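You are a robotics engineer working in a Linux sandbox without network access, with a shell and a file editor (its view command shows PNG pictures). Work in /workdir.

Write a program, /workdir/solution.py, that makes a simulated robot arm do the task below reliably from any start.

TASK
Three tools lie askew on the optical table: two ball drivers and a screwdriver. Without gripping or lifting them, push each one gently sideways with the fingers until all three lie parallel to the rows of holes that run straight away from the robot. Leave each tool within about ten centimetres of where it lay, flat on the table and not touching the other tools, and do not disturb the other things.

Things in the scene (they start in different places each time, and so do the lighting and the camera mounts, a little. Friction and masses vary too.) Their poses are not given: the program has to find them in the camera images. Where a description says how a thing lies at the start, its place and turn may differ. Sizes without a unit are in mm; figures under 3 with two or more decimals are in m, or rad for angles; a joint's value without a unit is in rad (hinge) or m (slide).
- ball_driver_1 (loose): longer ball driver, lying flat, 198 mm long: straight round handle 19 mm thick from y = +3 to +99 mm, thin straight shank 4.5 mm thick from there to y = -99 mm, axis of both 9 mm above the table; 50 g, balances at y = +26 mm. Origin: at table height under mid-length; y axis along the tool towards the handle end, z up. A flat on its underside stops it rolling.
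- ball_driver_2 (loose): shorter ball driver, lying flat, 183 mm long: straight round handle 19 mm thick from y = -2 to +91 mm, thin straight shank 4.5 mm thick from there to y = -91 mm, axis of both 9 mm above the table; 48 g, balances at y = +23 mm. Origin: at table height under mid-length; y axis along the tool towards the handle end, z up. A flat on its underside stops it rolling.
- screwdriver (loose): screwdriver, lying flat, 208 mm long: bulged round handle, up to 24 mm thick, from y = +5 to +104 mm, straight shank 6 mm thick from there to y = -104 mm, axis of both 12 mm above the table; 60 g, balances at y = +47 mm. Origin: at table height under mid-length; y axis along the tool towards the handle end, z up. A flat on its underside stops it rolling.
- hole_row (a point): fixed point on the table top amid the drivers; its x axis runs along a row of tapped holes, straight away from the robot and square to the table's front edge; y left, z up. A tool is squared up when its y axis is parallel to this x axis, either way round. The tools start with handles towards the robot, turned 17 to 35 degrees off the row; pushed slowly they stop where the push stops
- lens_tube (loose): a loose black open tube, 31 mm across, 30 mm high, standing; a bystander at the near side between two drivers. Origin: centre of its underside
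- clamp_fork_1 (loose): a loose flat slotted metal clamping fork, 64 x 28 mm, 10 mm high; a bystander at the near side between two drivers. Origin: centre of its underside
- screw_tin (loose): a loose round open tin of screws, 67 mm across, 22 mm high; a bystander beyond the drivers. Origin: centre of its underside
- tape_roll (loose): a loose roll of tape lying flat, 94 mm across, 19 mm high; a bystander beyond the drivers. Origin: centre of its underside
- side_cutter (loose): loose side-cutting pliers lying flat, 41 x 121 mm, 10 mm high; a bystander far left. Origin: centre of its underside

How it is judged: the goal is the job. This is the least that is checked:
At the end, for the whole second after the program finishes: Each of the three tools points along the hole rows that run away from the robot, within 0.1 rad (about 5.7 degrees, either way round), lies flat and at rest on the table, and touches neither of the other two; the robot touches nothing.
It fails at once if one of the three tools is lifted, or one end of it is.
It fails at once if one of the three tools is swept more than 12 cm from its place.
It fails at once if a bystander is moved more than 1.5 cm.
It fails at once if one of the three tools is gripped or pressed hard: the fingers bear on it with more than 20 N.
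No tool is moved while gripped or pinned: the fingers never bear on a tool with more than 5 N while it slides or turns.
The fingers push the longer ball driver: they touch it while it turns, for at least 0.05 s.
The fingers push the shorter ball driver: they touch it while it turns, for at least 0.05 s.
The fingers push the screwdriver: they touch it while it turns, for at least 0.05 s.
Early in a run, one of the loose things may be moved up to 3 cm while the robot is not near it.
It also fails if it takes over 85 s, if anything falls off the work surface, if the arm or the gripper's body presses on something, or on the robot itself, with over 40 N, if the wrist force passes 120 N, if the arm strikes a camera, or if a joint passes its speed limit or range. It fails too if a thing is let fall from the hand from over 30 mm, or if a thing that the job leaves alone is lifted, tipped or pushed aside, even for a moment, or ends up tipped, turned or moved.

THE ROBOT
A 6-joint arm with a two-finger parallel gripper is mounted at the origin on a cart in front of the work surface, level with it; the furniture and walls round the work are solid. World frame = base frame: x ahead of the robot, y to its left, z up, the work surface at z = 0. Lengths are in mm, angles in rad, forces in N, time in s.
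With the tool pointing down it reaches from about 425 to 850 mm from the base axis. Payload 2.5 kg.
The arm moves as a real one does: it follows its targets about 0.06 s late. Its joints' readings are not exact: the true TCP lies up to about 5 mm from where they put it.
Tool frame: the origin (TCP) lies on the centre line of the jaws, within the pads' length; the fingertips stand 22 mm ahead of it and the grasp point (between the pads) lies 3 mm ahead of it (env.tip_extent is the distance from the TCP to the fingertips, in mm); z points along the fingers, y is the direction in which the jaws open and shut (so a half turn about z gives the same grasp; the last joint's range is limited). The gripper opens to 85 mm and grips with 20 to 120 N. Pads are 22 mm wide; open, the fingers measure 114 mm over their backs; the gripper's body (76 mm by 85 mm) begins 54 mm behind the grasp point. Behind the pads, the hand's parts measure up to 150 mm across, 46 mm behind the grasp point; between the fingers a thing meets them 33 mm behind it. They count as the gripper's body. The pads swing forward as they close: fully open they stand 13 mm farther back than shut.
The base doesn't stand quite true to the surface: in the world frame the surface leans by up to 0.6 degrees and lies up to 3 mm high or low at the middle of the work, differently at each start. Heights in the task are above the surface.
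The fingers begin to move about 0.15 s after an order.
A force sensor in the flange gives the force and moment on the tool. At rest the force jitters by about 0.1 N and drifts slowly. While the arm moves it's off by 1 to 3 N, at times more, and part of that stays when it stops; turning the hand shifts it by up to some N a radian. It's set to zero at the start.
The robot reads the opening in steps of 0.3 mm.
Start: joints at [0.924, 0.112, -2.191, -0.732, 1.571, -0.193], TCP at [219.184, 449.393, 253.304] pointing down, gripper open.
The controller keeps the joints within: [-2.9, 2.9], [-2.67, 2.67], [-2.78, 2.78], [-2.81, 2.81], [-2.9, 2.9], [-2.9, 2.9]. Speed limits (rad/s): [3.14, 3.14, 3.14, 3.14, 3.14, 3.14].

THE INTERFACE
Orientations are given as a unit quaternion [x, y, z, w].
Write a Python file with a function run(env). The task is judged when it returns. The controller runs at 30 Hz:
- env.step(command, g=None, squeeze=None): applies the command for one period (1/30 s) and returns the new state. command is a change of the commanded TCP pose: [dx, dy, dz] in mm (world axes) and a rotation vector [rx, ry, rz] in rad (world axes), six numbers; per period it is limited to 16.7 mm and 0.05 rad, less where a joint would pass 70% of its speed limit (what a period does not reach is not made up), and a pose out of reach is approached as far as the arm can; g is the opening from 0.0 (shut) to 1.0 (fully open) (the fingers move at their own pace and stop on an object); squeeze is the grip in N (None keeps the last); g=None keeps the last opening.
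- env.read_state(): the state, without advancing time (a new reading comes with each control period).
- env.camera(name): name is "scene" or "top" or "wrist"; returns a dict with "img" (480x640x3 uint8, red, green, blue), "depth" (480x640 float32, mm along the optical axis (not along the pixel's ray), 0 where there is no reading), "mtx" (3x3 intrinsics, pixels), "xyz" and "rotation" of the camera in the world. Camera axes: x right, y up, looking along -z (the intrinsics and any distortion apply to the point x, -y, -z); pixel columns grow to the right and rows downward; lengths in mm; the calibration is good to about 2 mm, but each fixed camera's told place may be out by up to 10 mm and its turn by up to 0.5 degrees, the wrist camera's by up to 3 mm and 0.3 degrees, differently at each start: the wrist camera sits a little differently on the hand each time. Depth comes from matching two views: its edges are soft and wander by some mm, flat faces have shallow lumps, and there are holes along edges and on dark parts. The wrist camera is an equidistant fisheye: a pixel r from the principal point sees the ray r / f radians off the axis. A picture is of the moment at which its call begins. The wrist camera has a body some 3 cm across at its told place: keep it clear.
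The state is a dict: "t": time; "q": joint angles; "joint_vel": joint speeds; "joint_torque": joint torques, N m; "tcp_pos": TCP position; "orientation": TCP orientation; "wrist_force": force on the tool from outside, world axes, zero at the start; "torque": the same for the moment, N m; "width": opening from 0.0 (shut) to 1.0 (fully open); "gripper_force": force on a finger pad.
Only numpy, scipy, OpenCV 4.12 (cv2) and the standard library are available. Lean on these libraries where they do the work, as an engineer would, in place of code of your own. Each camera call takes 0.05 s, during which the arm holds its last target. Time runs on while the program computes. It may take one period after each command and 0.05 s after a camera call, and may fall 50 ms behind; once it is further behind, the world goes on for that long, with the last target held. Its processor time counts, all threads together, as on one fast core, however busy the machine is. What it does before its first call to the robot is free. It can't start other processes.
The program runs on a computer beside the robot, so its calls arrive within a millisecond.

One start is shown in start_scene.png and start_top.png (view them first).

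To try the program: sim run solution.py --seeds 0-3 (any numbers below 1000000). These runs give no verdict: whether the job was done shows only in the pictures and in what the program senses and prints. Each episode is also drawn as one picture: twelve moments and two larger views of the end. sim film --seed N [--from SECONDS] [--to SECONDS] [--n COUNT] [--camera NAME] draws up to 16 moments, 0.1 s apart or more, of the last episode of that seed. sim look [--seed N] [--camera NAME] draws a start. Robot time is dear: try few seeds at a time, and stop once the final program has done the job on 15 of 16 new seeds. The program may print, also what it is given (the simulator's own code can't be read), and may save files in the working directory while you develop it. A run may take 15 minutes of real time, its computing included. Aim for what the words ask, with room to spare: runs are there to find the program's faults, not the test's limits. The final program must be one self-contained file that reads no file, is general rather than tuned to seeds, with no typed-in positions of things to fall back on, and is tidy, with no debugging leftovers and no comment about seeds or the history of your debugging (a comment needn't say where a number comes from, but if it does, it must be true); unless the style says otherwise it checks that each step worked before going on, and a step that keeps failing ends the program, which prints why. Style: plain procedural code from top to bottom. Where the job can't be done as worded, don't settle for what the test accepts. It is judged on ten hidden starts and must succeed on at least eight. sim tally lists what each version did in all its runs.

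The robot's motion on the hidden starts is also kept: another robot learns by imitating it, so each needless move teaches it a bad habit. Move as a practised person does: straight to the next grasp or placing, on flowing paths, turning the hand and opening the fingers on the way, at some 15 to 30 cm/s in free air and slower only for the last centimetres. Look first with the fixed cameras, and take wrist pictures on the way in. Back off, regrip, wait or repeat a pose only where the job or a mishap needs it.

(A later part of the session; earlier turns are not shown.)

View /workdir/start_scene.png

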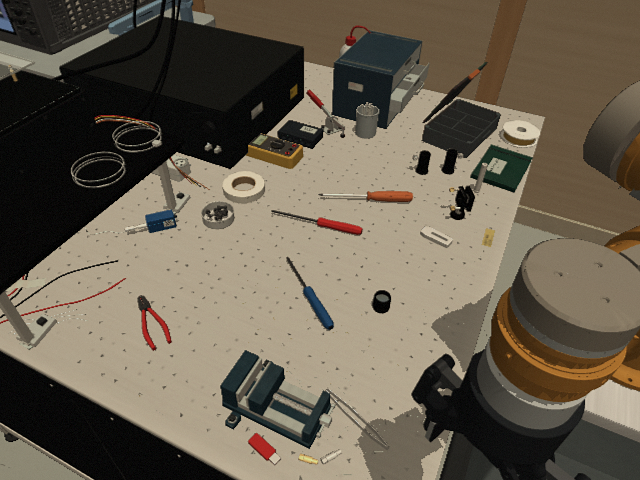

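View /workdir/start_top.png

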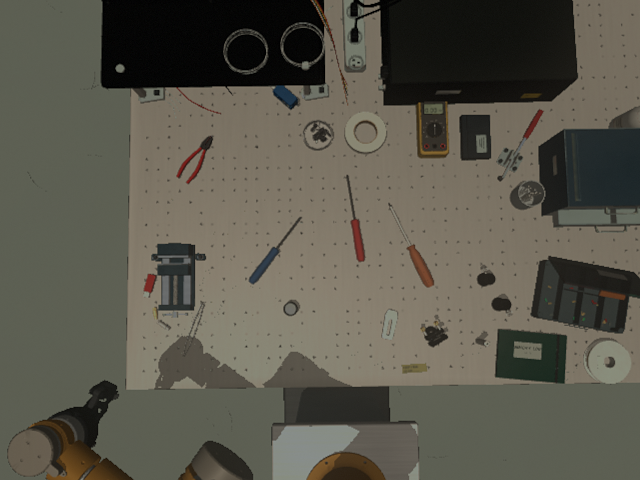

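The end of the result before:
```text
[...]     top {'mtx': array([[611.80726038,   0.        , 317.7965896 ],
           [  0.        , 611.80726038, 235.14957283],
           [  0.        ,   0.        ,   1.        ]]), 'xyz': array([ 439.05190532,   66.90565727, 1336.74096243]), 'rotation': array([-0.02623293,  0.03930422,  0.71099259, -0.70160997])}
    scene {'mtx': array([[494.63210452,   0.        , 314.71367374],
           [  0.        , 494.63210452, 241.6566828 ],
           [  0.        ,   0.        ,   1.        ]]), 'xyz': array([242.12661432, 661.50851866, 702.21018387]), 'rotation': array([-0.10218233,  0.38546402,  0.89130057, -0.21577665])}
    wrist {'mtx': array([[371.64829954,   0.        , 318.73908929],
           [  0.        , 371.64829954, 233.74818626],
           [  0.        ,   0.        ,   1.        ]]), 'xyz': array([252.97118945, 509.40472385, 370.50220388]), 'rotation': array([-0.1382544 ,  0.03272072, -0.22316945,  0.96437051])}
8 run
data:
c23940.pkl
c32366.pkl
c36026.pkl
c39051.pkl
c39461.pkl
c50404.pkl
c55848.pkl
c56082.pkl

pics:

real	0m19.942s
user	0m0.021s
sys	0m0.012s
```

```bash
cd /workdir; cat > v.py <<'E'
import numpy as np,cv2,pickle,glob
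from scipy.spatial.transform import Rotation as R
def proj(c,P):
    q=(P-c['xyz'])@R.from_quat(c['rotation']).as_matrix()*[1,-1,-1]
    return (q[...,:2]/q[...,2:])*c['mtx'][0,0]+c['mtx'][:2,2]
def cloud(c):
    v,u=np.mgrid[:480,:640];K=c['mtx'];d=c['depth']
    q=np.stack([(u-K[0,2])/K[0,0]*d,-(v-K[1,2])/K[0,0]*d,-d],-1)
    return q@R.from_quat(c['rotation']).as_matrix().T+c['xyz']
X,Y=np.meshgrid(np.arange(850,250,-1.25),np.arange(400,-350,-1.25),indexing='ij')
P=np.stack([X,Y,X*0+9],-1)
ks=[50404,56082,32366,36026,55848,23940,39461,39051]
for n in ('top','scene'):
  o=[];h=[]
  for k in ks:
    c=pickle.load(open(f'data/c{k}.pkl','rb'))[n]
    uv=proj(c,P).astype('f4')
    o.append(cv2.remap(c['img'],uv,None,cv2.INTER_CUBIC)[...,::-1])
    z=cloud(c)[...,2];z[c['depth']==0]=-10
    h.append(cv2.applyColorMap(np.clip((cv2.remap(z.astype('f4'),uv,None,0)+10)*5,0,255).astype('u1'),cv2.COLORMAP_JET))
  o.append(h[0])
  cv2.imwrite(f'pics/{n}.png',np.vstack([np.hstack(o[i:i+3]) for i in (0,3,6)]))
d=pickle.load(open(f'data/c{ks[0]}.pkl','rb'));cv2.imwrite('pics/w.png',d['wrist']['img'][...,::-1])
E
python3 v.py
```

View /workdir/pics/top.png

View /workdir/pics/scene.png

View /workdir/pics/w.png

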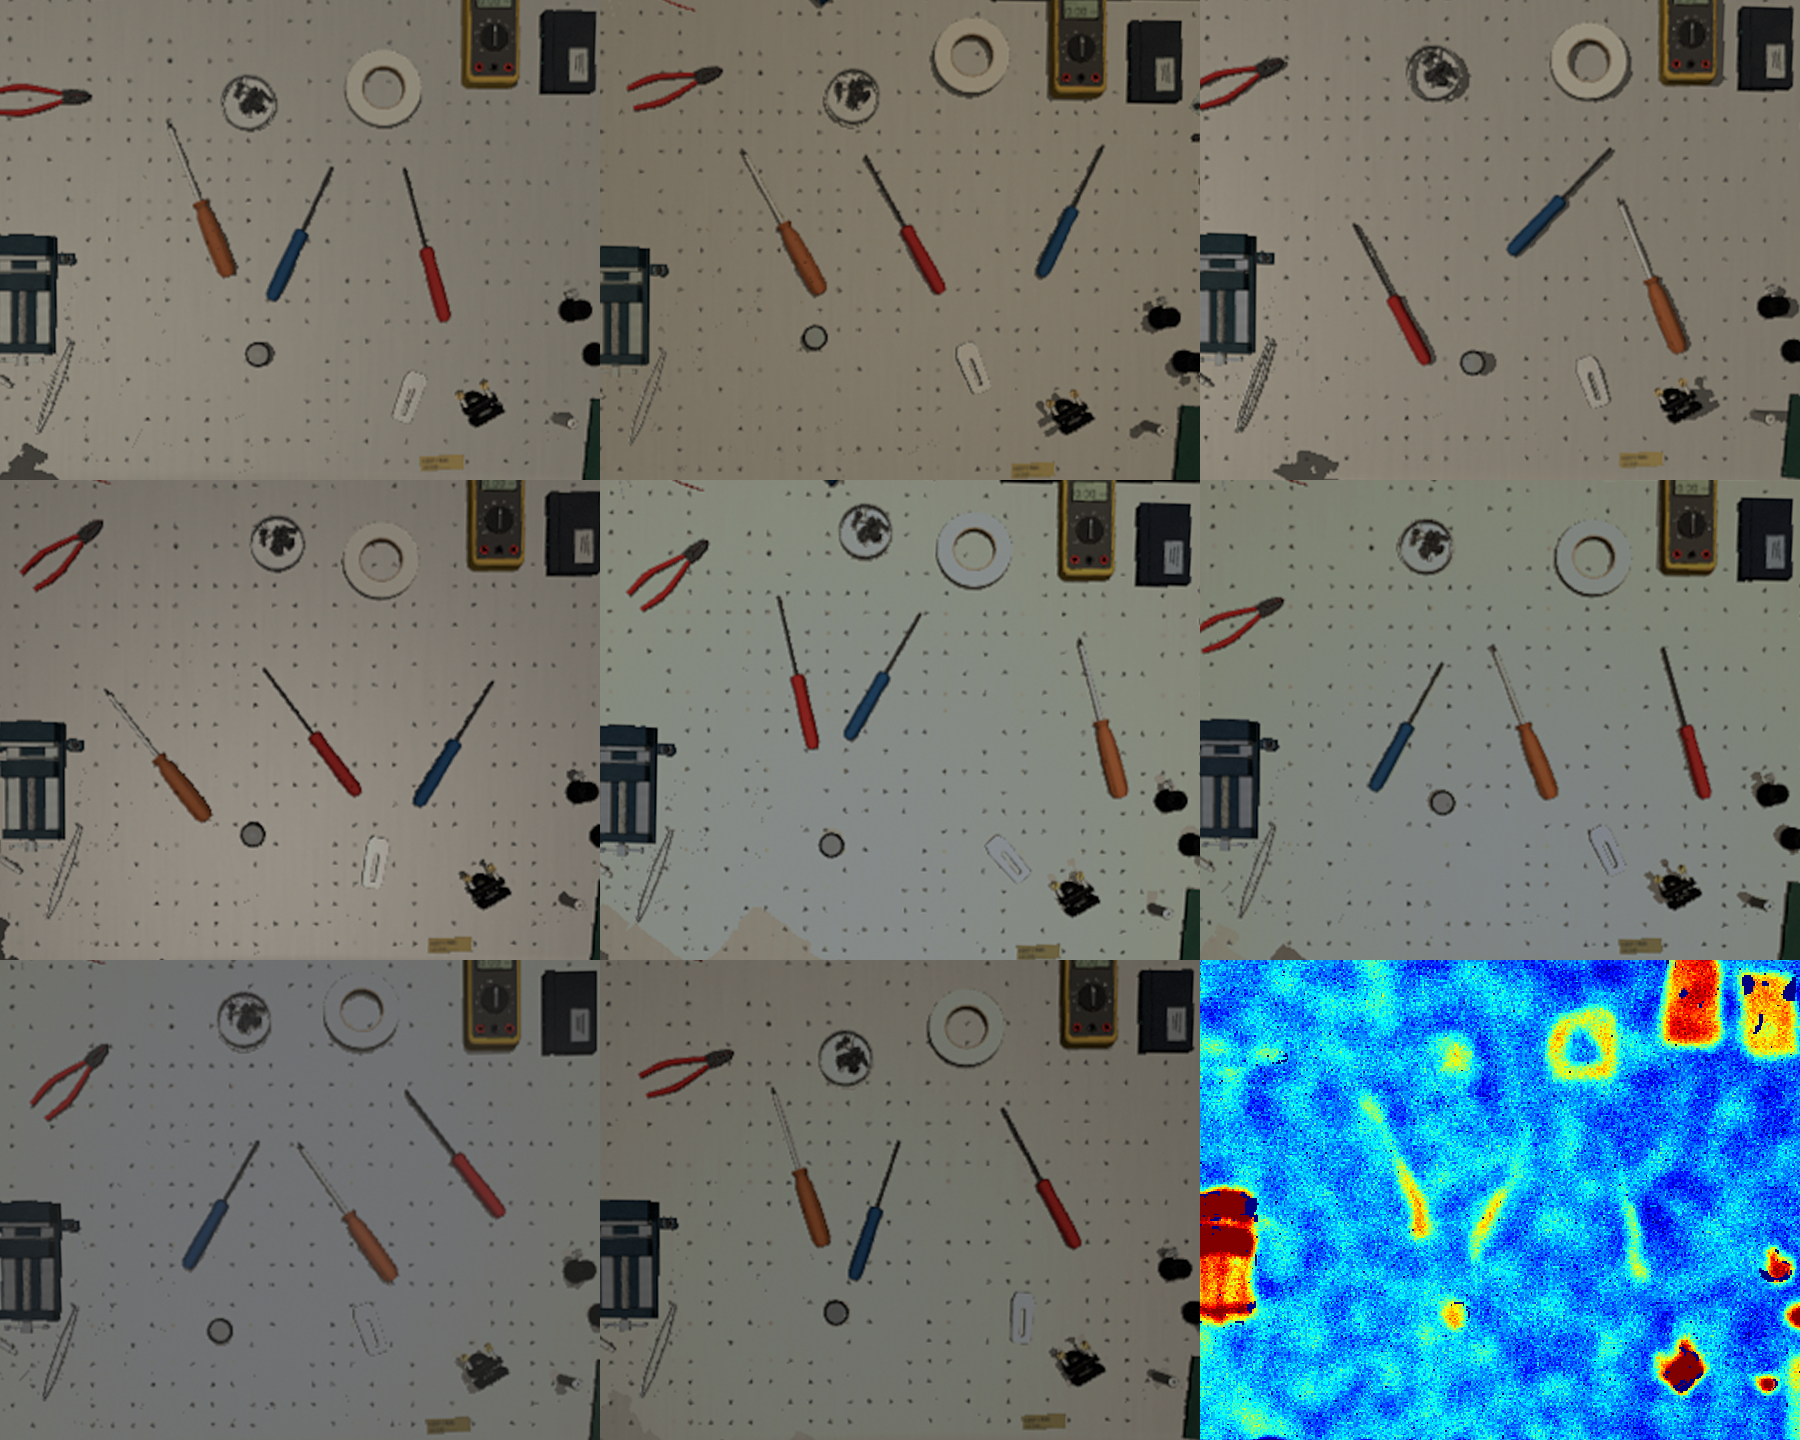

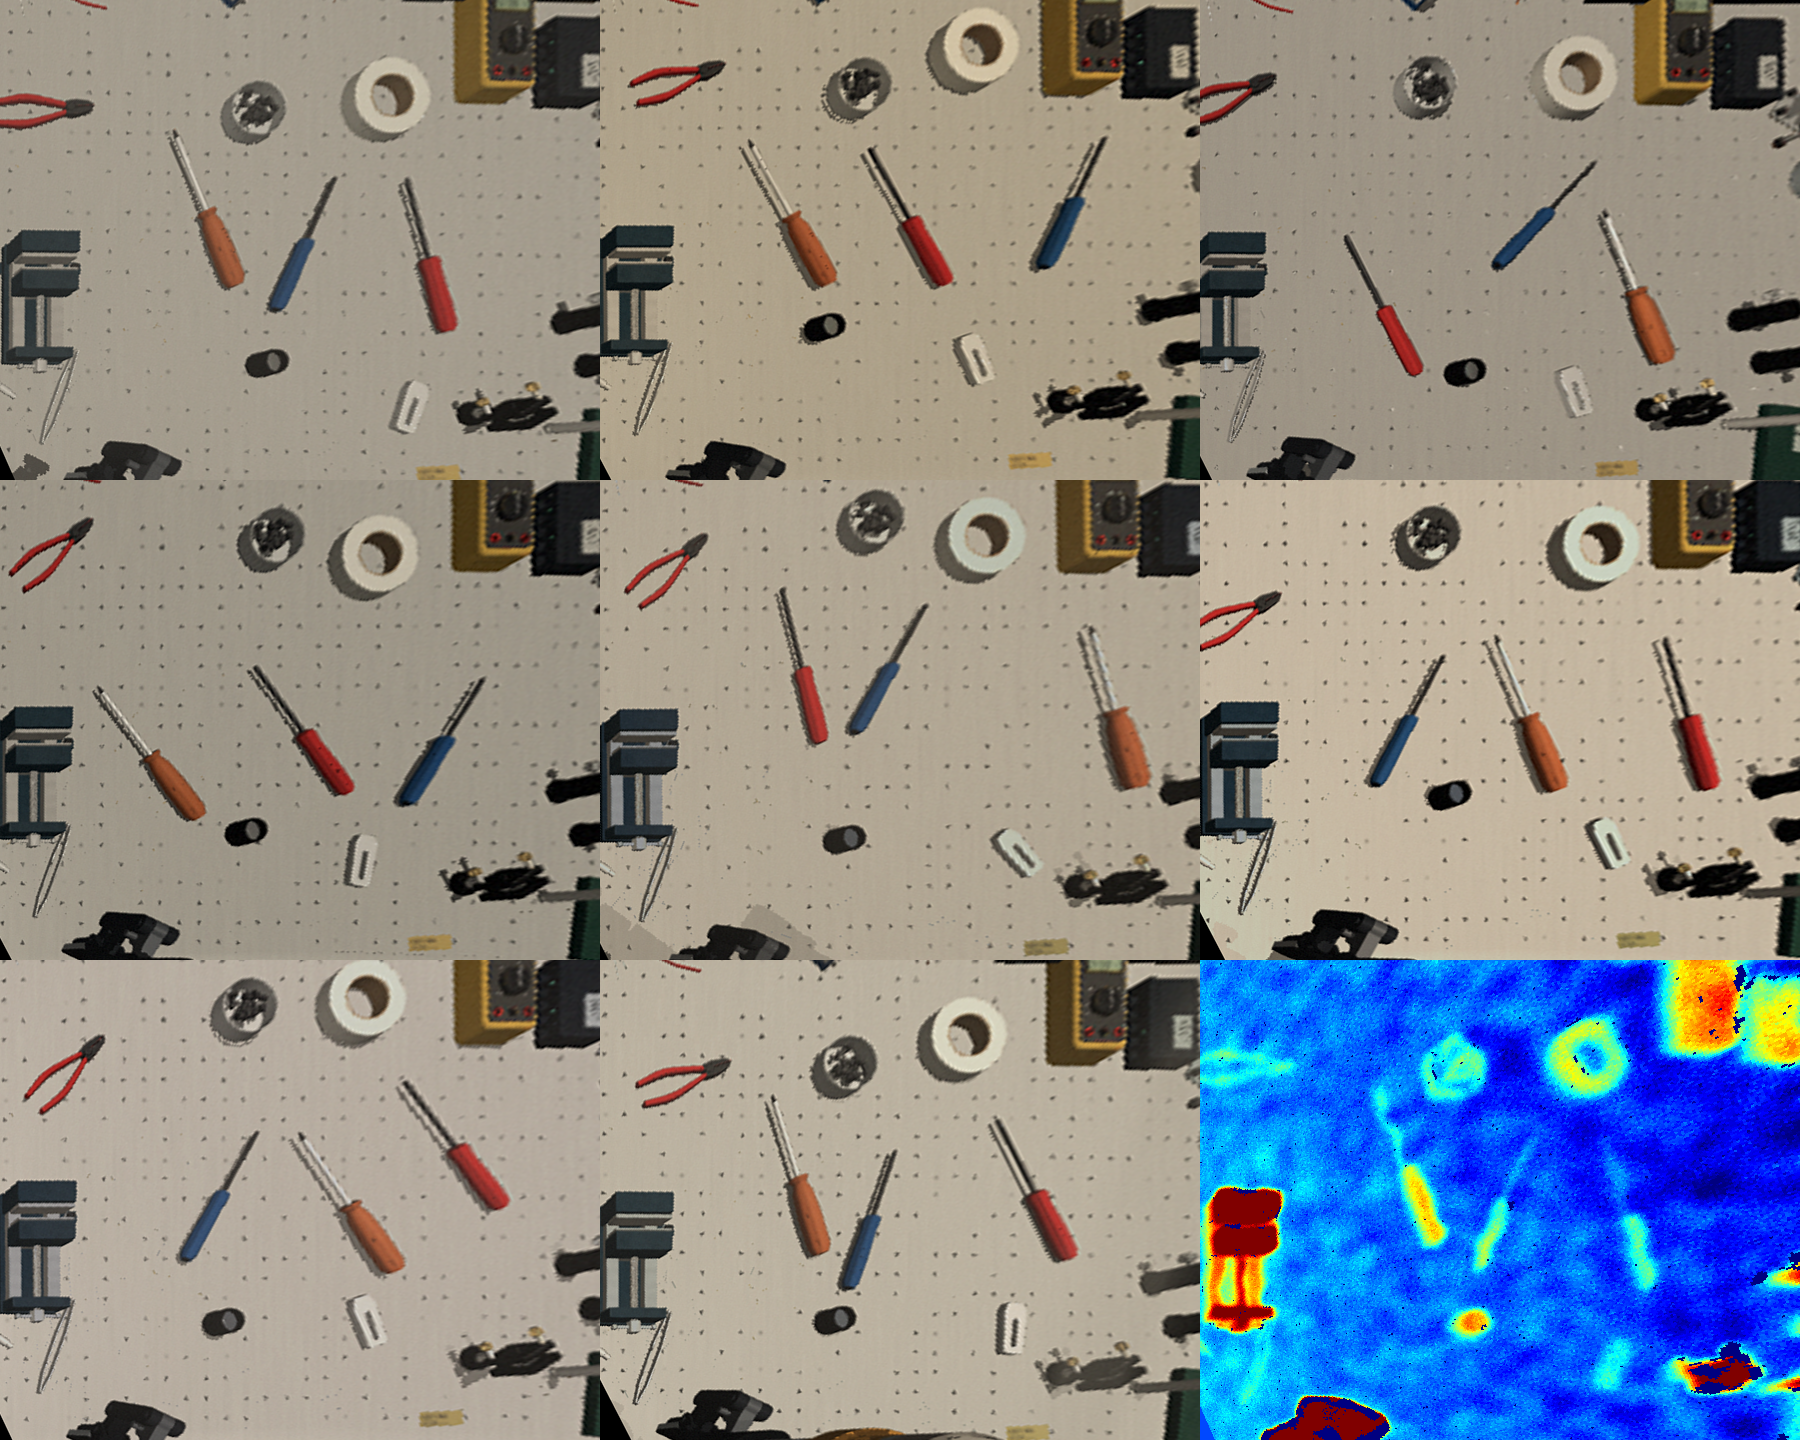

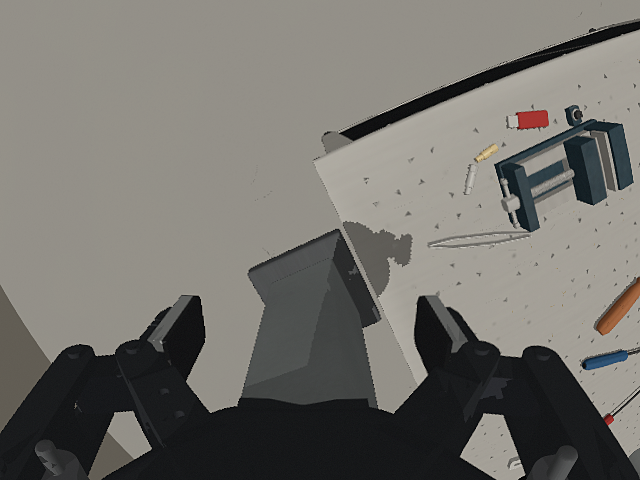

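```bash
cd /workdir; cat > probe.py <<'E'
import numpy as np, pickle
from scipy.spatial.transform import Rotation as R
def run(env):
    s=env.read_state(); print(s['tcp_pos'],s['orientation'])
    cmd=s['tcp_pos'].copy(); rot=R.from_quat(s['orientation']); log=[];pics=[]
    def snap():
        pics.append({'s':env.read_state(),**{n:env.camera(n) for n in('wrist','scene','top')}})
    def go(p,T,Rg=R.from_quat([1,0,0,0])):
        nonlocal cmd,rot
        n=int(T*30);u=np.linspace(0,1,n+1);w=np.diff(u**3*(10-15*u+6*u*u));d=np.array(p)-cmd;rv=(Rg*rot.inv()).as_rotvec()
        for k in w:
            s=env.step(np.r_[d*k,rv*k],g=0.,squeeze=20);cmd=cmd+d*k;log.append((s,cmd.copy()))
        rot=Rg
        for i in range(10):
            s=env.step(np.zeros(6));log.append((s,cmd.copy()))
        print(p,np.round(s['tcp_pos']-cmd,2),np.round((R.from_quat(s['orientation'])*Rg.inv()).as_rotvec(),4),s['wrist_force'].round(2),s['width'],s['gripper_force'])
    snap()
    go([480,-115,100],2.8);snap()
    go([480,-115,60],.6);snap()
    go([480,-115,35],.6);snap()
    f0=env.read_state()['wrist_force'][2]
    for i in range(100):
        s=env.step([0,0,-.3,0,0,0]);cmd[2]-=.3;log.append((s,cmd.copy()))
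        if s['wrist_force'][2]-f0>3:break
    print('touch',s['tcp_pos'],cmd,[(round(l[0]['tcp_pos'][2],2),round(l[0]['wrist_force'][2],1)) for l in log[-8:]])
    go([480,-115,70],.6)
    go([500,230,70],2,R.from_euler('z',30,degrees=True)*R.from_quat([1,0,0,0]));snap()
    go([500,230,70],1.8,R.from_euler('z',-60,degrees=True)*R.from_quat([1,0,0,0]));snap()
    k=int(abs(pics[0]['top']['xyz'][0]*1000))%100000
    pickle.dump((log,pics),open(f'/workdir/data/p{k}.pkl','wb'))
E
sim run probe.py --seeds 4-5; sim run probe.py --seeds 1
cat > v2.py <<'E'
import numpy as np,cv2,pickle
log,p=pickle.load(open('data/p23940.pkl','rb'))
dz=lambda d:cv2.applyColorMap(np.clip(d,0,255).astype('u1'),cv2.COLORMAP_JET)
a=np.hstack([p[i]['wrist']['img'][...,::-1] for i in(1,2,3)])
b=np.hstack([dz(p[i]['wrist']['depth']) for i in(1,2,3)])
c=np.hstack([p[3]['scene']['img'],p[3]['top']['img'],p[5]['scene']['img']])[...,::-1]
cv2.imwrite('pics/w.png',np.vstack([a,b,c]))
for s,c in log[:150:3]:print(round(s['t'],2),c.round(1),(s['tcp_pos']-c).round(1),s['wrist_force'].round(1))
E
python3 v2.py
```

View /workdir/pics/w.png

```text
seed 4: ran (13.6 s)
  peaks (forces smoothed over 0.04 s; joint_speed as a share of its limit): {'wrist_N': 14.98, 'joint_speed': 0.48}
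  printed:
    [218.56106296 448.61205747 252.22357747] [ 8.48035975e-01  5.29933536e-01 -2.18060466e-03  8.23112336e-04]
    [480, -115, 100] [0.63 1.01 1.23] [-0.001  -0.0048  0.0004] [0.2  3.22 0.12] 0.0 0.0
    [480, -115, 60] [0.79 0.73 0.97] [-0.0009 -0.0045  0.    ] [0.56 2.7  0.02] 0.0 0.0
    [480, -115, 35] [0.58 0.82 0.75] [-0.0008 -0.0043  0.    ] [ 0.27  3.49 -0.15] 0.0 0.0
    touch [ 480.67817772 -114.19792073   27.82655943] [ 480. -115.   26.] [(np.float64(29.69), np.float64(0.8)), (np.float64(29.39), np.float64(0.9)), (np.float64(29.1), np.float64(0.3)), (np.float64(28.77), np.float64(0.1)), (np.float64(28.47), np.float64(0.2)), (np.float64(28.17), np.float64(0.4)), (np.float64(27.89), np.float64(0.7)), (np.float64(27.83), np.float64(6.1))]
    [480, -115, 70] [0.75 0.62 1.24] [-0.001  -0.0053 -0.0003] [ 0.39  3.13 -0.34] 0.0 0.0
    [500, 230, 70] [0.6  0.52 0.99] [ 0.0014 -0.0042 -0.0005] [0.42 0.95 0.44] 0.0 0.0
    [500, 230, 70] [0.54 0.76 0.94] [-0.0044 -0.0013  0.0332] [ 2.78  4.25 -0.19] 0.0 0.0
seed 5: ran (14.27 s)
  peaks (forces smoothed over 0.04 s; joint_speed as a share of its limit): {'wrist_N': 10.32, 'joint_speed': 0.48}
  printed:
    [218.57362613 448.61062667 252.23403656] [ 8.48038090e-01  5.29930222e-01 -2.16686946e-03  8.13667098e-04]
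    [480, -115, 100] [0.62 1.01 1.21] [-0.001  -0.0047  0.0004] [ 2.32 -0.36  0.11] 0.0 0.0
    [480, -115, 60] [0.77 0.75 0.95] [-0.0009 -0.0044  0.    ] [ 2.59 -0.8   0.24] 0.0 0.0
    [480, -115, 35] [0.58 0.82 0.75] [-0.0008 -0.0043  0.    ] [ 3.12 -0.93 -0.29] 0.0 0.0
    touch [ 480.64404537 -114.27844207   21.58907877] [ 480. -115.   20.] [(np.float64(23.65), np.float64(-0.3)), (np.float64(23.36), np.float64(-0.1)), (np.float64(23.06), np.float64(0.0)), (np.float64(22.75), np.float64(0.0)), (np.float64(22.47), np.float64(0.3)), (np.float64(22.16), np.float64(0.3)), (np.float64(21.85), np.float64(-0.3)), (np.float64(21.59), np.float64(4.2))]
    [480, -115, 70] [0.7  0.66 1.16] [-0.0009 -0.0051 -0.0003] [ 2.18 -0.49  0.01] 0.0 0.0
    [500, 230, 70] [0.61 0.49 0.99] [ 0.0013 -0.0042 -0.0006] [ 1.83 -0.1  -0.49] 0.0 0.0
    [500, 230, 70] [0.51 0.76 0.91] [-0.0044 -0.0012  0.0332] [ 2.79 -2.59  0.37] 0.0 0.0
seed 4 drawn, picture: /workdir/pics/film_10_4.png
seed 5 drawn, picture: /workdir/pics/film_10_5.png
2 run
seed 1: ran (14.57 s)
  peaks (forces smoothed over 0.04 s; joint_speed as a share of its limit): {'wrist_N': 14.58, 'joint_speed': 0.48}
  printed:
    [216.59398511 446.00882469 246.64973341] [ 0.84800976  0.52991545 -0.00776424  0.00296354]
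    [480, -115, 100] [2.67 3.57 6.85] [-0.0034 -0.0167  0.0004] [-4.13  0.41  0.15] 0.0 0.0
    [480, -115, 60] [2.74 3.34 6.53] [-0.0032 -0.0162  0.    ] [-4.13  0.    0.01] 0.0 0.0
    [480, -115, 35] [2.57 3.46 6.34] [-0.0029 -0.0161  0.    ] [-4.02 -0.02  0.5 ] 0.0 0.0
    touch [ 482.61836942 -111.74164608   24.7476759 ] [ 480.  -115.    17.3] [(np.float64(26.54), np.float64(0.4)), (np.float64(26.24), np.float64(0.8)), (np.float64(25.94), np.float64(0.5)), (np.float64(25.64), np.float64(0.7)), (np.float64(25.35), np.float64(0.7)), (np.float64(25.04), np.float64(0.7)), (np.float64(24.76), np.float64(2.5)), (np.float64(24.75), np.float64(6.7))]
    [480, -115, 70] [2.56 3.21 6.6 ] [-0.0035 -0.0163 -0.0003] [-3.67 -0.17  0.19] 0.0 0.0
    [500, 230, 70] [2.59 3.12 6.59] [ 0.0053 -0.0156 -0.0005] [-1.49 -0.75 -0.1 ] 0.0 0.0
    [500, 230, 70] [2.53 3.38 6.53] [-0.0157 -0.0054  0.0332] [-5.53  2.94  0.15] 0.0 0.0
seed 1 drawn, picture: /workdir/pics/film_11_1.png
1 run
0.18 [218.6 448.6 252.2] [-0.  0.  0.] [ 0.1 -0.1 -0. ]
0.28 [218.8 448.  252.1] [-0.3  0.6  0.2] [-0.1 -0.  -0.3]
0.38 [219.9 445.7 251.5] [-0.5  2.6  1.6] [0.1 0.6 0.5]
0.48 [222.2 440.7 250.1] [-1.1  4.3  2.2] [-0.6  0.4 -0.3]
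0.58 [226.2 432.3 247.8] [-2.   6.1  2.5] [-0.3  0.  -0.3]
0.68 [231.9 419.9 244.5] [-2.9  8.2  3.2] [ 0.8  0.6 -0.2]
0.78 [239.5 403.5 240.1] [-3.9 10.5  3.9] [ 0.   0.6 -0.4]
0.88 [249.  383.  234.5] [-5.  12.9  4.7] [ 0.7  1.1 -0.6]
0.98 [260.4 358.5 227.9] [-6.  15.2  5.5] [-1.4  1.6  1. ]
1.08 [273.4 330.3 220.3] [-6.9 17.3  6.3] [-0.9  1.1  0.5]
1.18 [288.  299.  211.8] [-7.6 19.2  7. ] [-0.3  1.7  1.1]
1.28 [303.7 265.  202.7] [-8.2 20.7  7.6] [ 0.3  0.6 -0.2]
1.38 [320.4 229.1 192.9] [-8.2 21.9  9. ] [ 1.3 -0.4  0.4]
1.48 [337.6 191.9 182.9] [-8.3 22.5  9.4] [ 1.  -0.1 -0.5]
1.58 [355.1 154.2 172.7] [-8.1 22.6  9.5] [1.6 0.6 0.3]
1.68 [372.5 116.8 162.6] [-7.8 22.1  9.3] [ 1.8  0.8 -0.1]
1.78 [389.4  80.4 152.8] [-8.  21.1  8.6] [ 0.3 -1.4  0.2]
1.88 [405.5  45.7 143.4] [-7.8 19.8  7.7] [1.  0.  0.2]
1.98 [420.4  13.4 134.7] [-7.1 18.1  7.2] [ 1.8 -1.   1. ]
2.08 [434.  -15.9 126.8] [-6.3 16.2  6.6] [3.1 0.2 1. ]
2.18 [446.  -41.6 119.8] [-5.3 13.9  5.9] [ 2.3 -1.2  0.3]
2.28 [456.1 -63.5 113.9] [-4.1 11.5  5.5] [ 2.  -0.7 -0.3]
2.38 [464.4 -81.3 109.1] [-2.6  8.9  5.4] [ 2.3 -1.6  0.6]
2.48 [470.7 -95.  105.4] [-1.7  6.5  4.6] [ 2.9 -1.7 -0.2]
2.58 [ 475.2 -104.7  102.8] [-0.9  4.5  3.7] [ 3.  -1.1  0.7]
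2.68 [ 478.1 -110.8  101.1] [-0.4  3.1  2.6] [ 2.6 -1.2  0.6]
2.78 [ 479.5 -113.9  100.3] [0.2 1.9 1.9] [ 2.6 -0.8  0.3]
2.88 [ 480.  -114.9  100. ] [0.5 1.2 1.4] [ 2.1 -0.9 -0.1]
2.98 [ 480. -115.  100.] [0.6 1.  1.3] [ 2.7 -0.6  0.3]
3.08 [ 480. -115.  100.] [0.6 1.  1.2] [ 2.5 -0.3 -0.2]
3.18 [ 480. -115.  100.] [0.6 1.  1.2] [ 2.5 -0.4  0.2]
3.28 [ 480. -115.  100.] [0.6 1.  1.2] [ 2.3 -0.4  0.1]
3.53 [ 480.  -115.    98.6] [0.6 0.8 2.3] [ 2.2 -0.7  0.4]
3.63 [ 480.  -115.    91.6] [0.8 0.8 6.1] [ 1.7 -0.5  0.5]
3.73 [ 480. -115.   80.] [1.  0.6 8.5] [ 2.7 -0.5 -0.3]
3.83 [ 480.  -115.    68.4] [0.4 0.9 6.8] [ 2.8 -1.6 -0.8]
3.93 [ 480.  -115.    61.4] [-0.3  1.2  2.5] [ 2.1 -1.6 -0.3]
4.03 [ 480. -115.   60.] [-0.4  1.2 -0.6] [ 2.8 -1.1 -0.1]
4.13 [ 480. -115.   60.] [0.5 0.9 0.2] [ 2.5 -0.8  0.3]
4.23 [ 480. -115.   60.] [0.6 0.8 0.5] [ 2.4 -1.   0.4]
4.33 [ 480. -115.   60.] [0.7 0.8 0.8] [ 2.1 -0.6  0.1]
4.58 [ 480.  -115.    59.7] [0.9 0.7 1.5] [ 2.5 -1.   0.3]
4.68 [ 480.  -115.    56.6] [1.5 0.4 4.8] [ 2.7 -0.7  0.9]
4.78 [ 480.  -115.    50.1] [1.2 0.5 6.6] [ 2.1 -1.2  0.5]
4.88 [ 480.  -115.    42.5] [0.8 0.7 5.8] [ 1.4  0.1 -0.3]
4.98 [ 480.  -115.    36.9] [0.2 1.  3.1] [ 2.  -0.9 -0.1]
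5.08 [ 480. -115.   35.] [-0.   1.   0.6] [ 2.5 -0.1 -0.3]
5.18 [ 480. -115.   35.] [0.4 0.9 0.5] [ 2.6 -0.8  1. ]
5.28 [ 480. -115.   35.] [0.3 0.9 0.4] [ 2.5 -0.7  0.1]
5.38 [ 480. -115.   35.] [0.4 0.9 0.5] [ 2.7 -0.5 -0.1]
```

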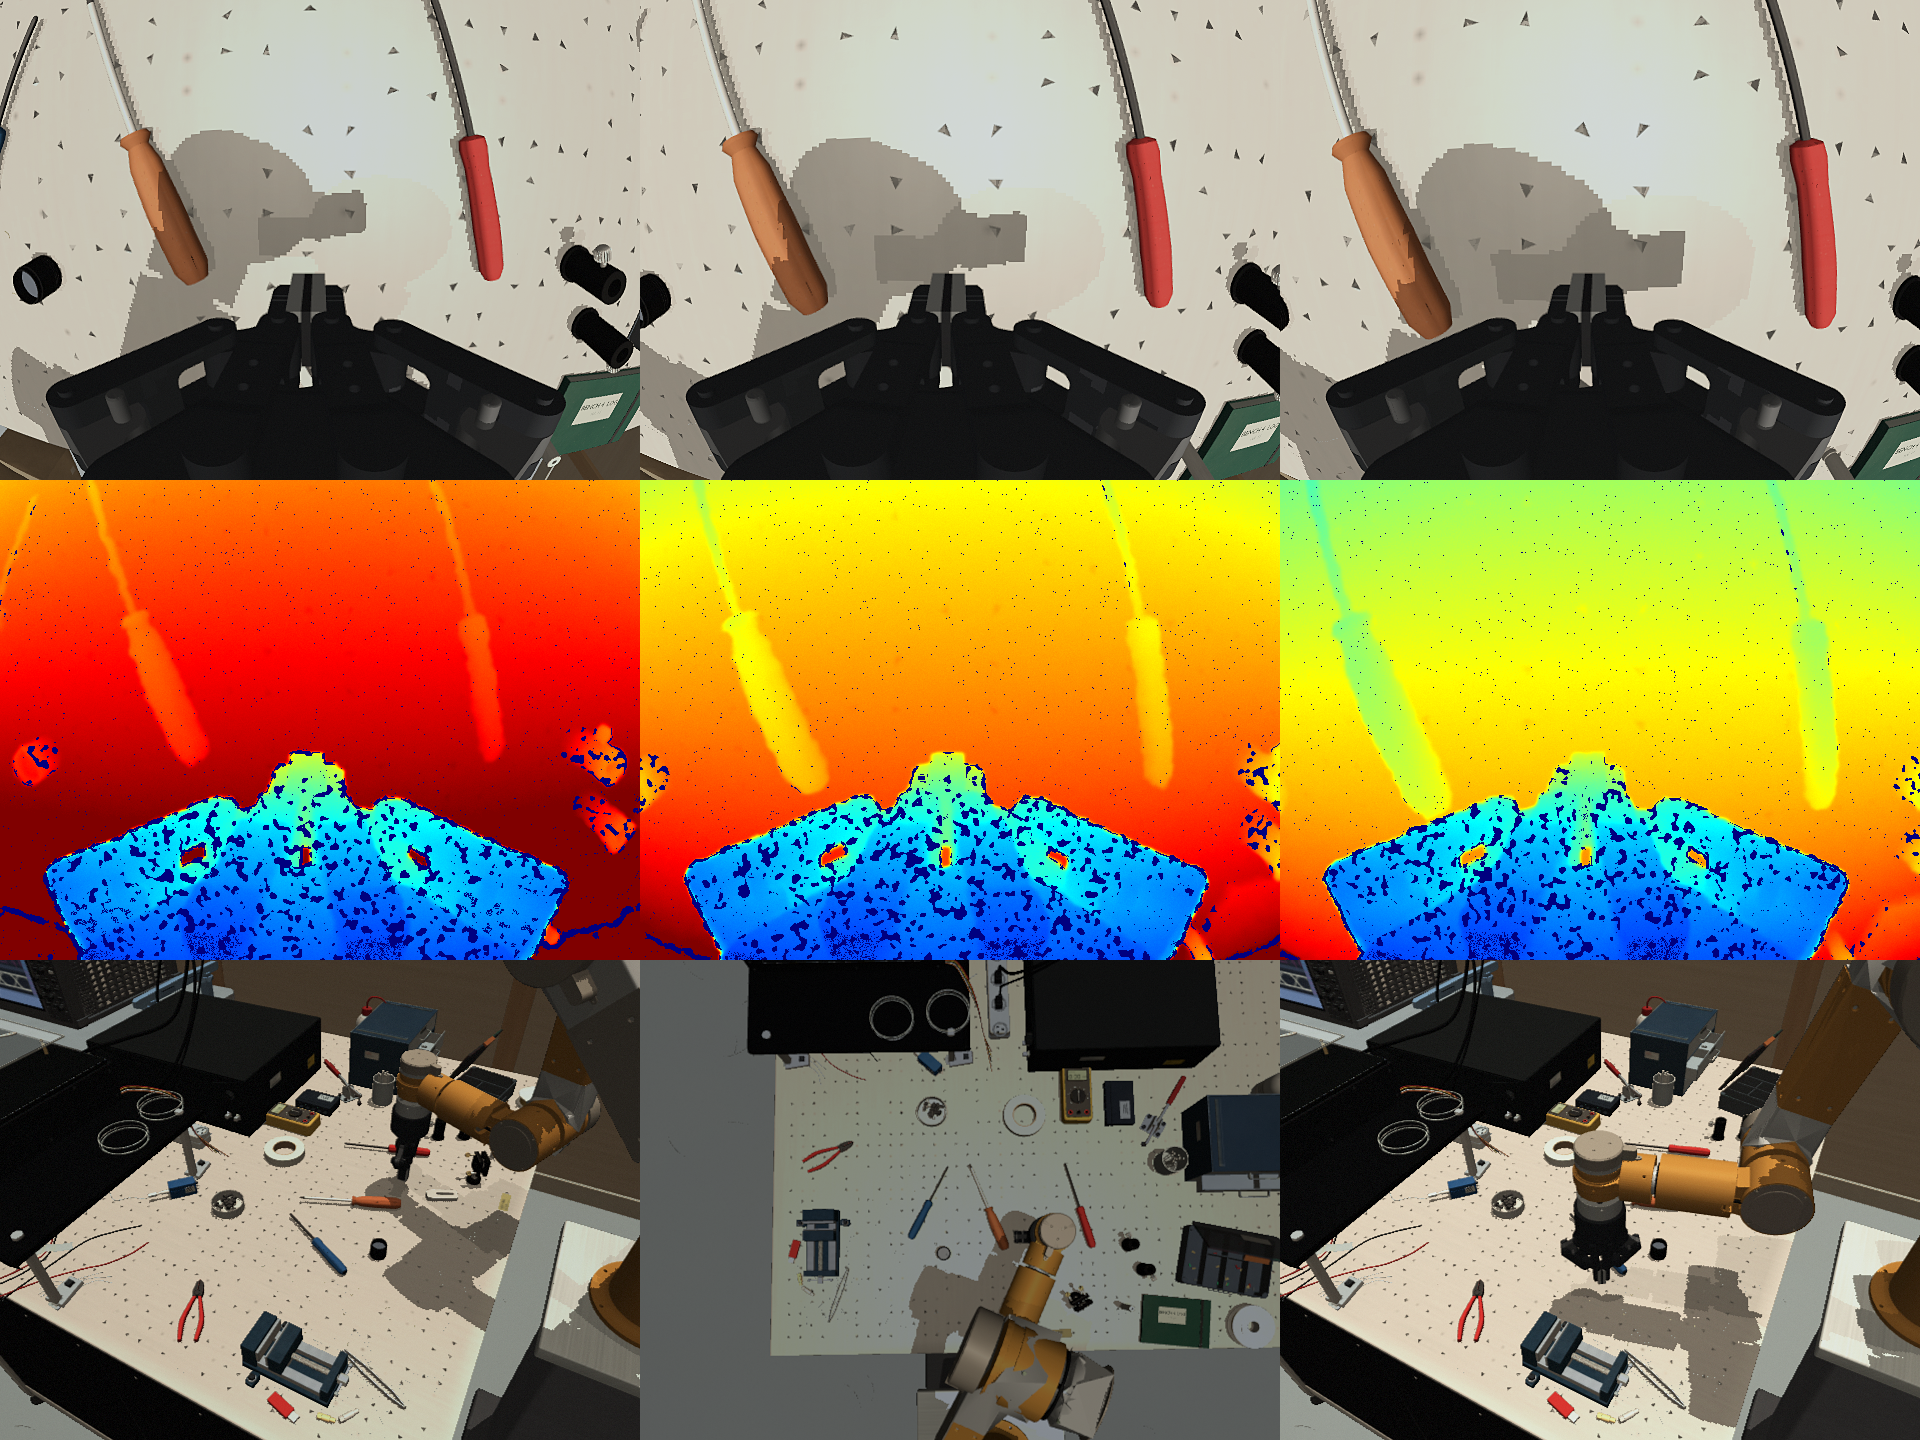

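```bash
cd /workdir; cat > v3.py <<'E'
import numpy as np,cv2,pickle
from scipy.spatial.transform import Rotation as R
def cloud(c):
    v,u=np.mgrid[:480,:640];K=c['mtx'];d=c['depth']
    a=(u-K[0,2])/K[0,0];b=(v-K[1,2])/K[0,0];r=np.hypot(a,b);k=np.tan(r)/r
    return np.stack([a*k*d,-b*k*d,-d],-1)@R.from_quat(c['rotation']).as_matrix().T+c['xyz']
ims=[]
for k,t in((55848,27.9),(23940,21.7),(56082,24.8)):
    log,p=pickle.load(open(f'data/p{k}.pkl','rb'))
    im=np.zeros((600,1200,3),'u1')
    for i in(1,2,3,4):
        c=p[i]['wrist'];s=p[i]['s'];P=cloud(c);Q=P[c['depth']>0]
        T=Q[(abs(Q[:,2])<12)&(np.hypot(*(Q-s['tcp_pos'])[:,:2].T)<150)];A=np.c_[T[:,:2]-s['tcp_pos'][:2],np.ones(len(T))];m=abs(T[:,2]-np.median(T[:,2]))<4
        for _ in range(3):
            w=np.linalg.lstsq(A[m],T[m,2],rcond=None)[0];m=abs(A@w-T[:,2])<1.5
        L=R.from_quat(s['orientation']).inv().apply(Q-s['tcp_pos']);L=L[(L[:,2]<26)&(abs(L[:,1])<80)&(abs(L[:,0])<45)]
        print(k,i,w.round(4),'touch',round(t-22,1),(A@w-T[:,2])[m].std().round(2),R.from_quat(s['orientation']).inv().apply(c['xyz']-s['tcp_pos']).round(1))
        if i==1:
            for z in range(22,-70,-6):
                b=L[(L[:,2]<z)&(L[:,2]>z-6)]
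                if len(b):print('   h',22-z,np.percentile(b[:,1],[1,99]).round(1),np.percentile(b[:,0],[50,99]).round(1))
            im[np.clip(L[:,2]*5+450,0,599).astype(int),(L[:,1]*5+400).astype(int)]=255
            im[np.clip(L[:,2]*5+450,0,599).astype(int),(L[:,0]*5+950).astype(int)]=255
            im[560]=100;im[:,400]=100;im[:,950]=100
            h=Q[(Q[:,1]<-250)&(Q[:,0]>400)&(Q[:,1]>-350)];print('posts',np.percentile(h[:,2],99.5))
    ims.append(im)
    for n in('top','scene'):
        cv2.imwrite(f'pics/d{k}{n}.png',cv2.absdiff(p[0][n]['img'],p[1][n]['img']))
cv2.imwrite('pics/w.png',np.vstack(ims))
E
python3 v3.py; for s in 8 9 10 11 12 13 14 15 16 17 18 19 20 21 22 23 24 25 26 27 28 29 30 31; do sim look --seed $s --camera top; done | tail -2
```

View /workdir/pics/w.png

```text
55848 1 [-8.0000e-04 -3.0000e-03  5.0262e+00] touch 5.9 0.63 [  68.9    4.1 -121.4]
   h 0 [-33.6  14.4] [ 8.2 11.2]
   h 6 [-48.8  24.4] [10.5 12. ]
   h 12 [-47.6  23.6] [ 8.7 12.1]
   h 18 [-45.5  35.8] [11.  12.5]
   h 24 [-50.2  42.8] [11. 12.]
   h 30 [-52.6  50.1] [11.  12.3]
   h 36 [-48.9  47.5] [ 7.1 13.1]
   h 42 [-44.4  47.4] [11.6 14. ]
   h 48 [-41.7  40.9] [12.1 14.3]
   h 54 [-42.3  42.2] [ 9.2 14.3]
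   h 60 [-50.9  49. ] [12.2 17.7]
   h 66 [-50.5  54.8] [12.3 18.3]
   h 72 [-54.2  59.9] [11.8 18.3]
   h 78 [-60.5  61.9] [12.4 18.3]
   h 84 [-61.7  59.8] [11.6 18.7]
   h 90 [-57.9  56.4] [11.5 20.9]
posts 58.7947125149246
55848 2 [-8.000e-04 -3.100e-03  4.747e+00] touch 5.9 0.61 [  68.9    4.1 -121.4]
55848 3 [-8.0000e-04 -3.2000e-03  4.5901e+00] touch 5.9 0.61 [  68.9    4.1 -121.4]
55848 4 [-1.2000e-03  9.0000e-04  4.3847e+00] touch 5.9 0.62 [  68.9    4.1 -121.4]
23940 1 [ 0.0069  0.0059 -1.8994] touch -0.3 0.63 [  68.9    4.1 -121.4]
   h 0 [-58.9  38.7] [ 8.7 12.8]
   h 6 [-56.1  34.5] [11.6 13.6]
   h 12 [-47.3  33.3] [10.5 13.6]
   h 18 [-56.8  43. ] [11.4 13.5]
   h 24 [-53.9  63.9] [12.5 13.5]
   h 30 [-51.   62.7] [12.3 13.4]
   h 36 [-46.4  62.5] [ 8.6 14.5]
   h 42 [-45.8  43.3] [13.  15.5]
   h 48 [-41.8  44. ] [13.4 15.3]
   h 54 [-43.9  40.9] [ 9.2 15.3]
   h 60 [-50.1  50. ] [13.2 18.5]
   h 66 [-50.6  50.6] [13.3 19.3]
   h 72 [-55.3  54.6] [12.6 19.3]
   h 78 [-61.6  60. ] [13.4 19.3]
   h 84 [-61.6  61. ] [12.7 19.5]
   h 90 [-57.7  57.7] [12.4 21.8]
posts 48.668625629700145
23940 2 [ 0.0068  0.0057 -1.8469] touch -0.3 0.62 [  68.9    4.1 -121.4]
23940 3 [ 0.0066  0.0056 -1.811 ] touch -0.3 0.61 [  68.9    4.1 -121.4]
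23940 4 [0.0066 0.0108 1.3764] touch -0.3 0.62 [  68.9    4.1 -121.4]
56082 1 [-3.1000e-03 -1.6000e-03  4.4654e+00] touch 2.8 0.63 [  68.9    4.1 -121.4]
   h 0 [-35.2  17.4] [4.  9.3]
   h 6 [-47.   34.2] [ 8.8 10.1]
   h 12 [-52.5  38.8] [ 7.9 10.5]
   h 18 [-48.9  36.3] [ 7.9 10.5]
   h 24 [-46.6  46. ] [ 7.4 10.7]
   h 30 [-52.2  40.7] [ 9.4 10.6]
   h 36 [-44.7  43.4] [ 6.1 10.7]
   h 42 [-43.3  39.5] [ 9.2 12.3]
   h 48 [-43.9  37.7] [10.2 12.6]
   h 54 [-42.5  36.1] [ 8.1 11.8]
   h 60 [-49.   46.6] [10.  14.2]
   h 66 [-52.7  49.5] [10.5 16.3]
   h 72 [-54.   51.3] [10.  16.5]
   h 78 [-57.3  54.8] [10.5 16.7]
   h 84 [-61.2  57.5] [10.3 16.6]
   h 90 [-61.5  56.3] [ 9.4 18.6]
posts 58.460023874426724
56082 2 [-2.9000e-03 -1.6000e-03  4.2226e+00] touch 2.8 0.62 [  68.9    4.1 -121.4]
56082 3 [-3.000e-03 -1.600e-03  4.103e+00] touch 2.8 0.61 [  68.9    4.1 -121.4]
56082 4 [-3.7000e-03  2.5000e-03  4.2164e+00] touch 2.8 0.63 [  68.9    4.1 -121.4]
picture: /workdir/pics/look_23.png
picture: /workdir/pics/look_24.png
```

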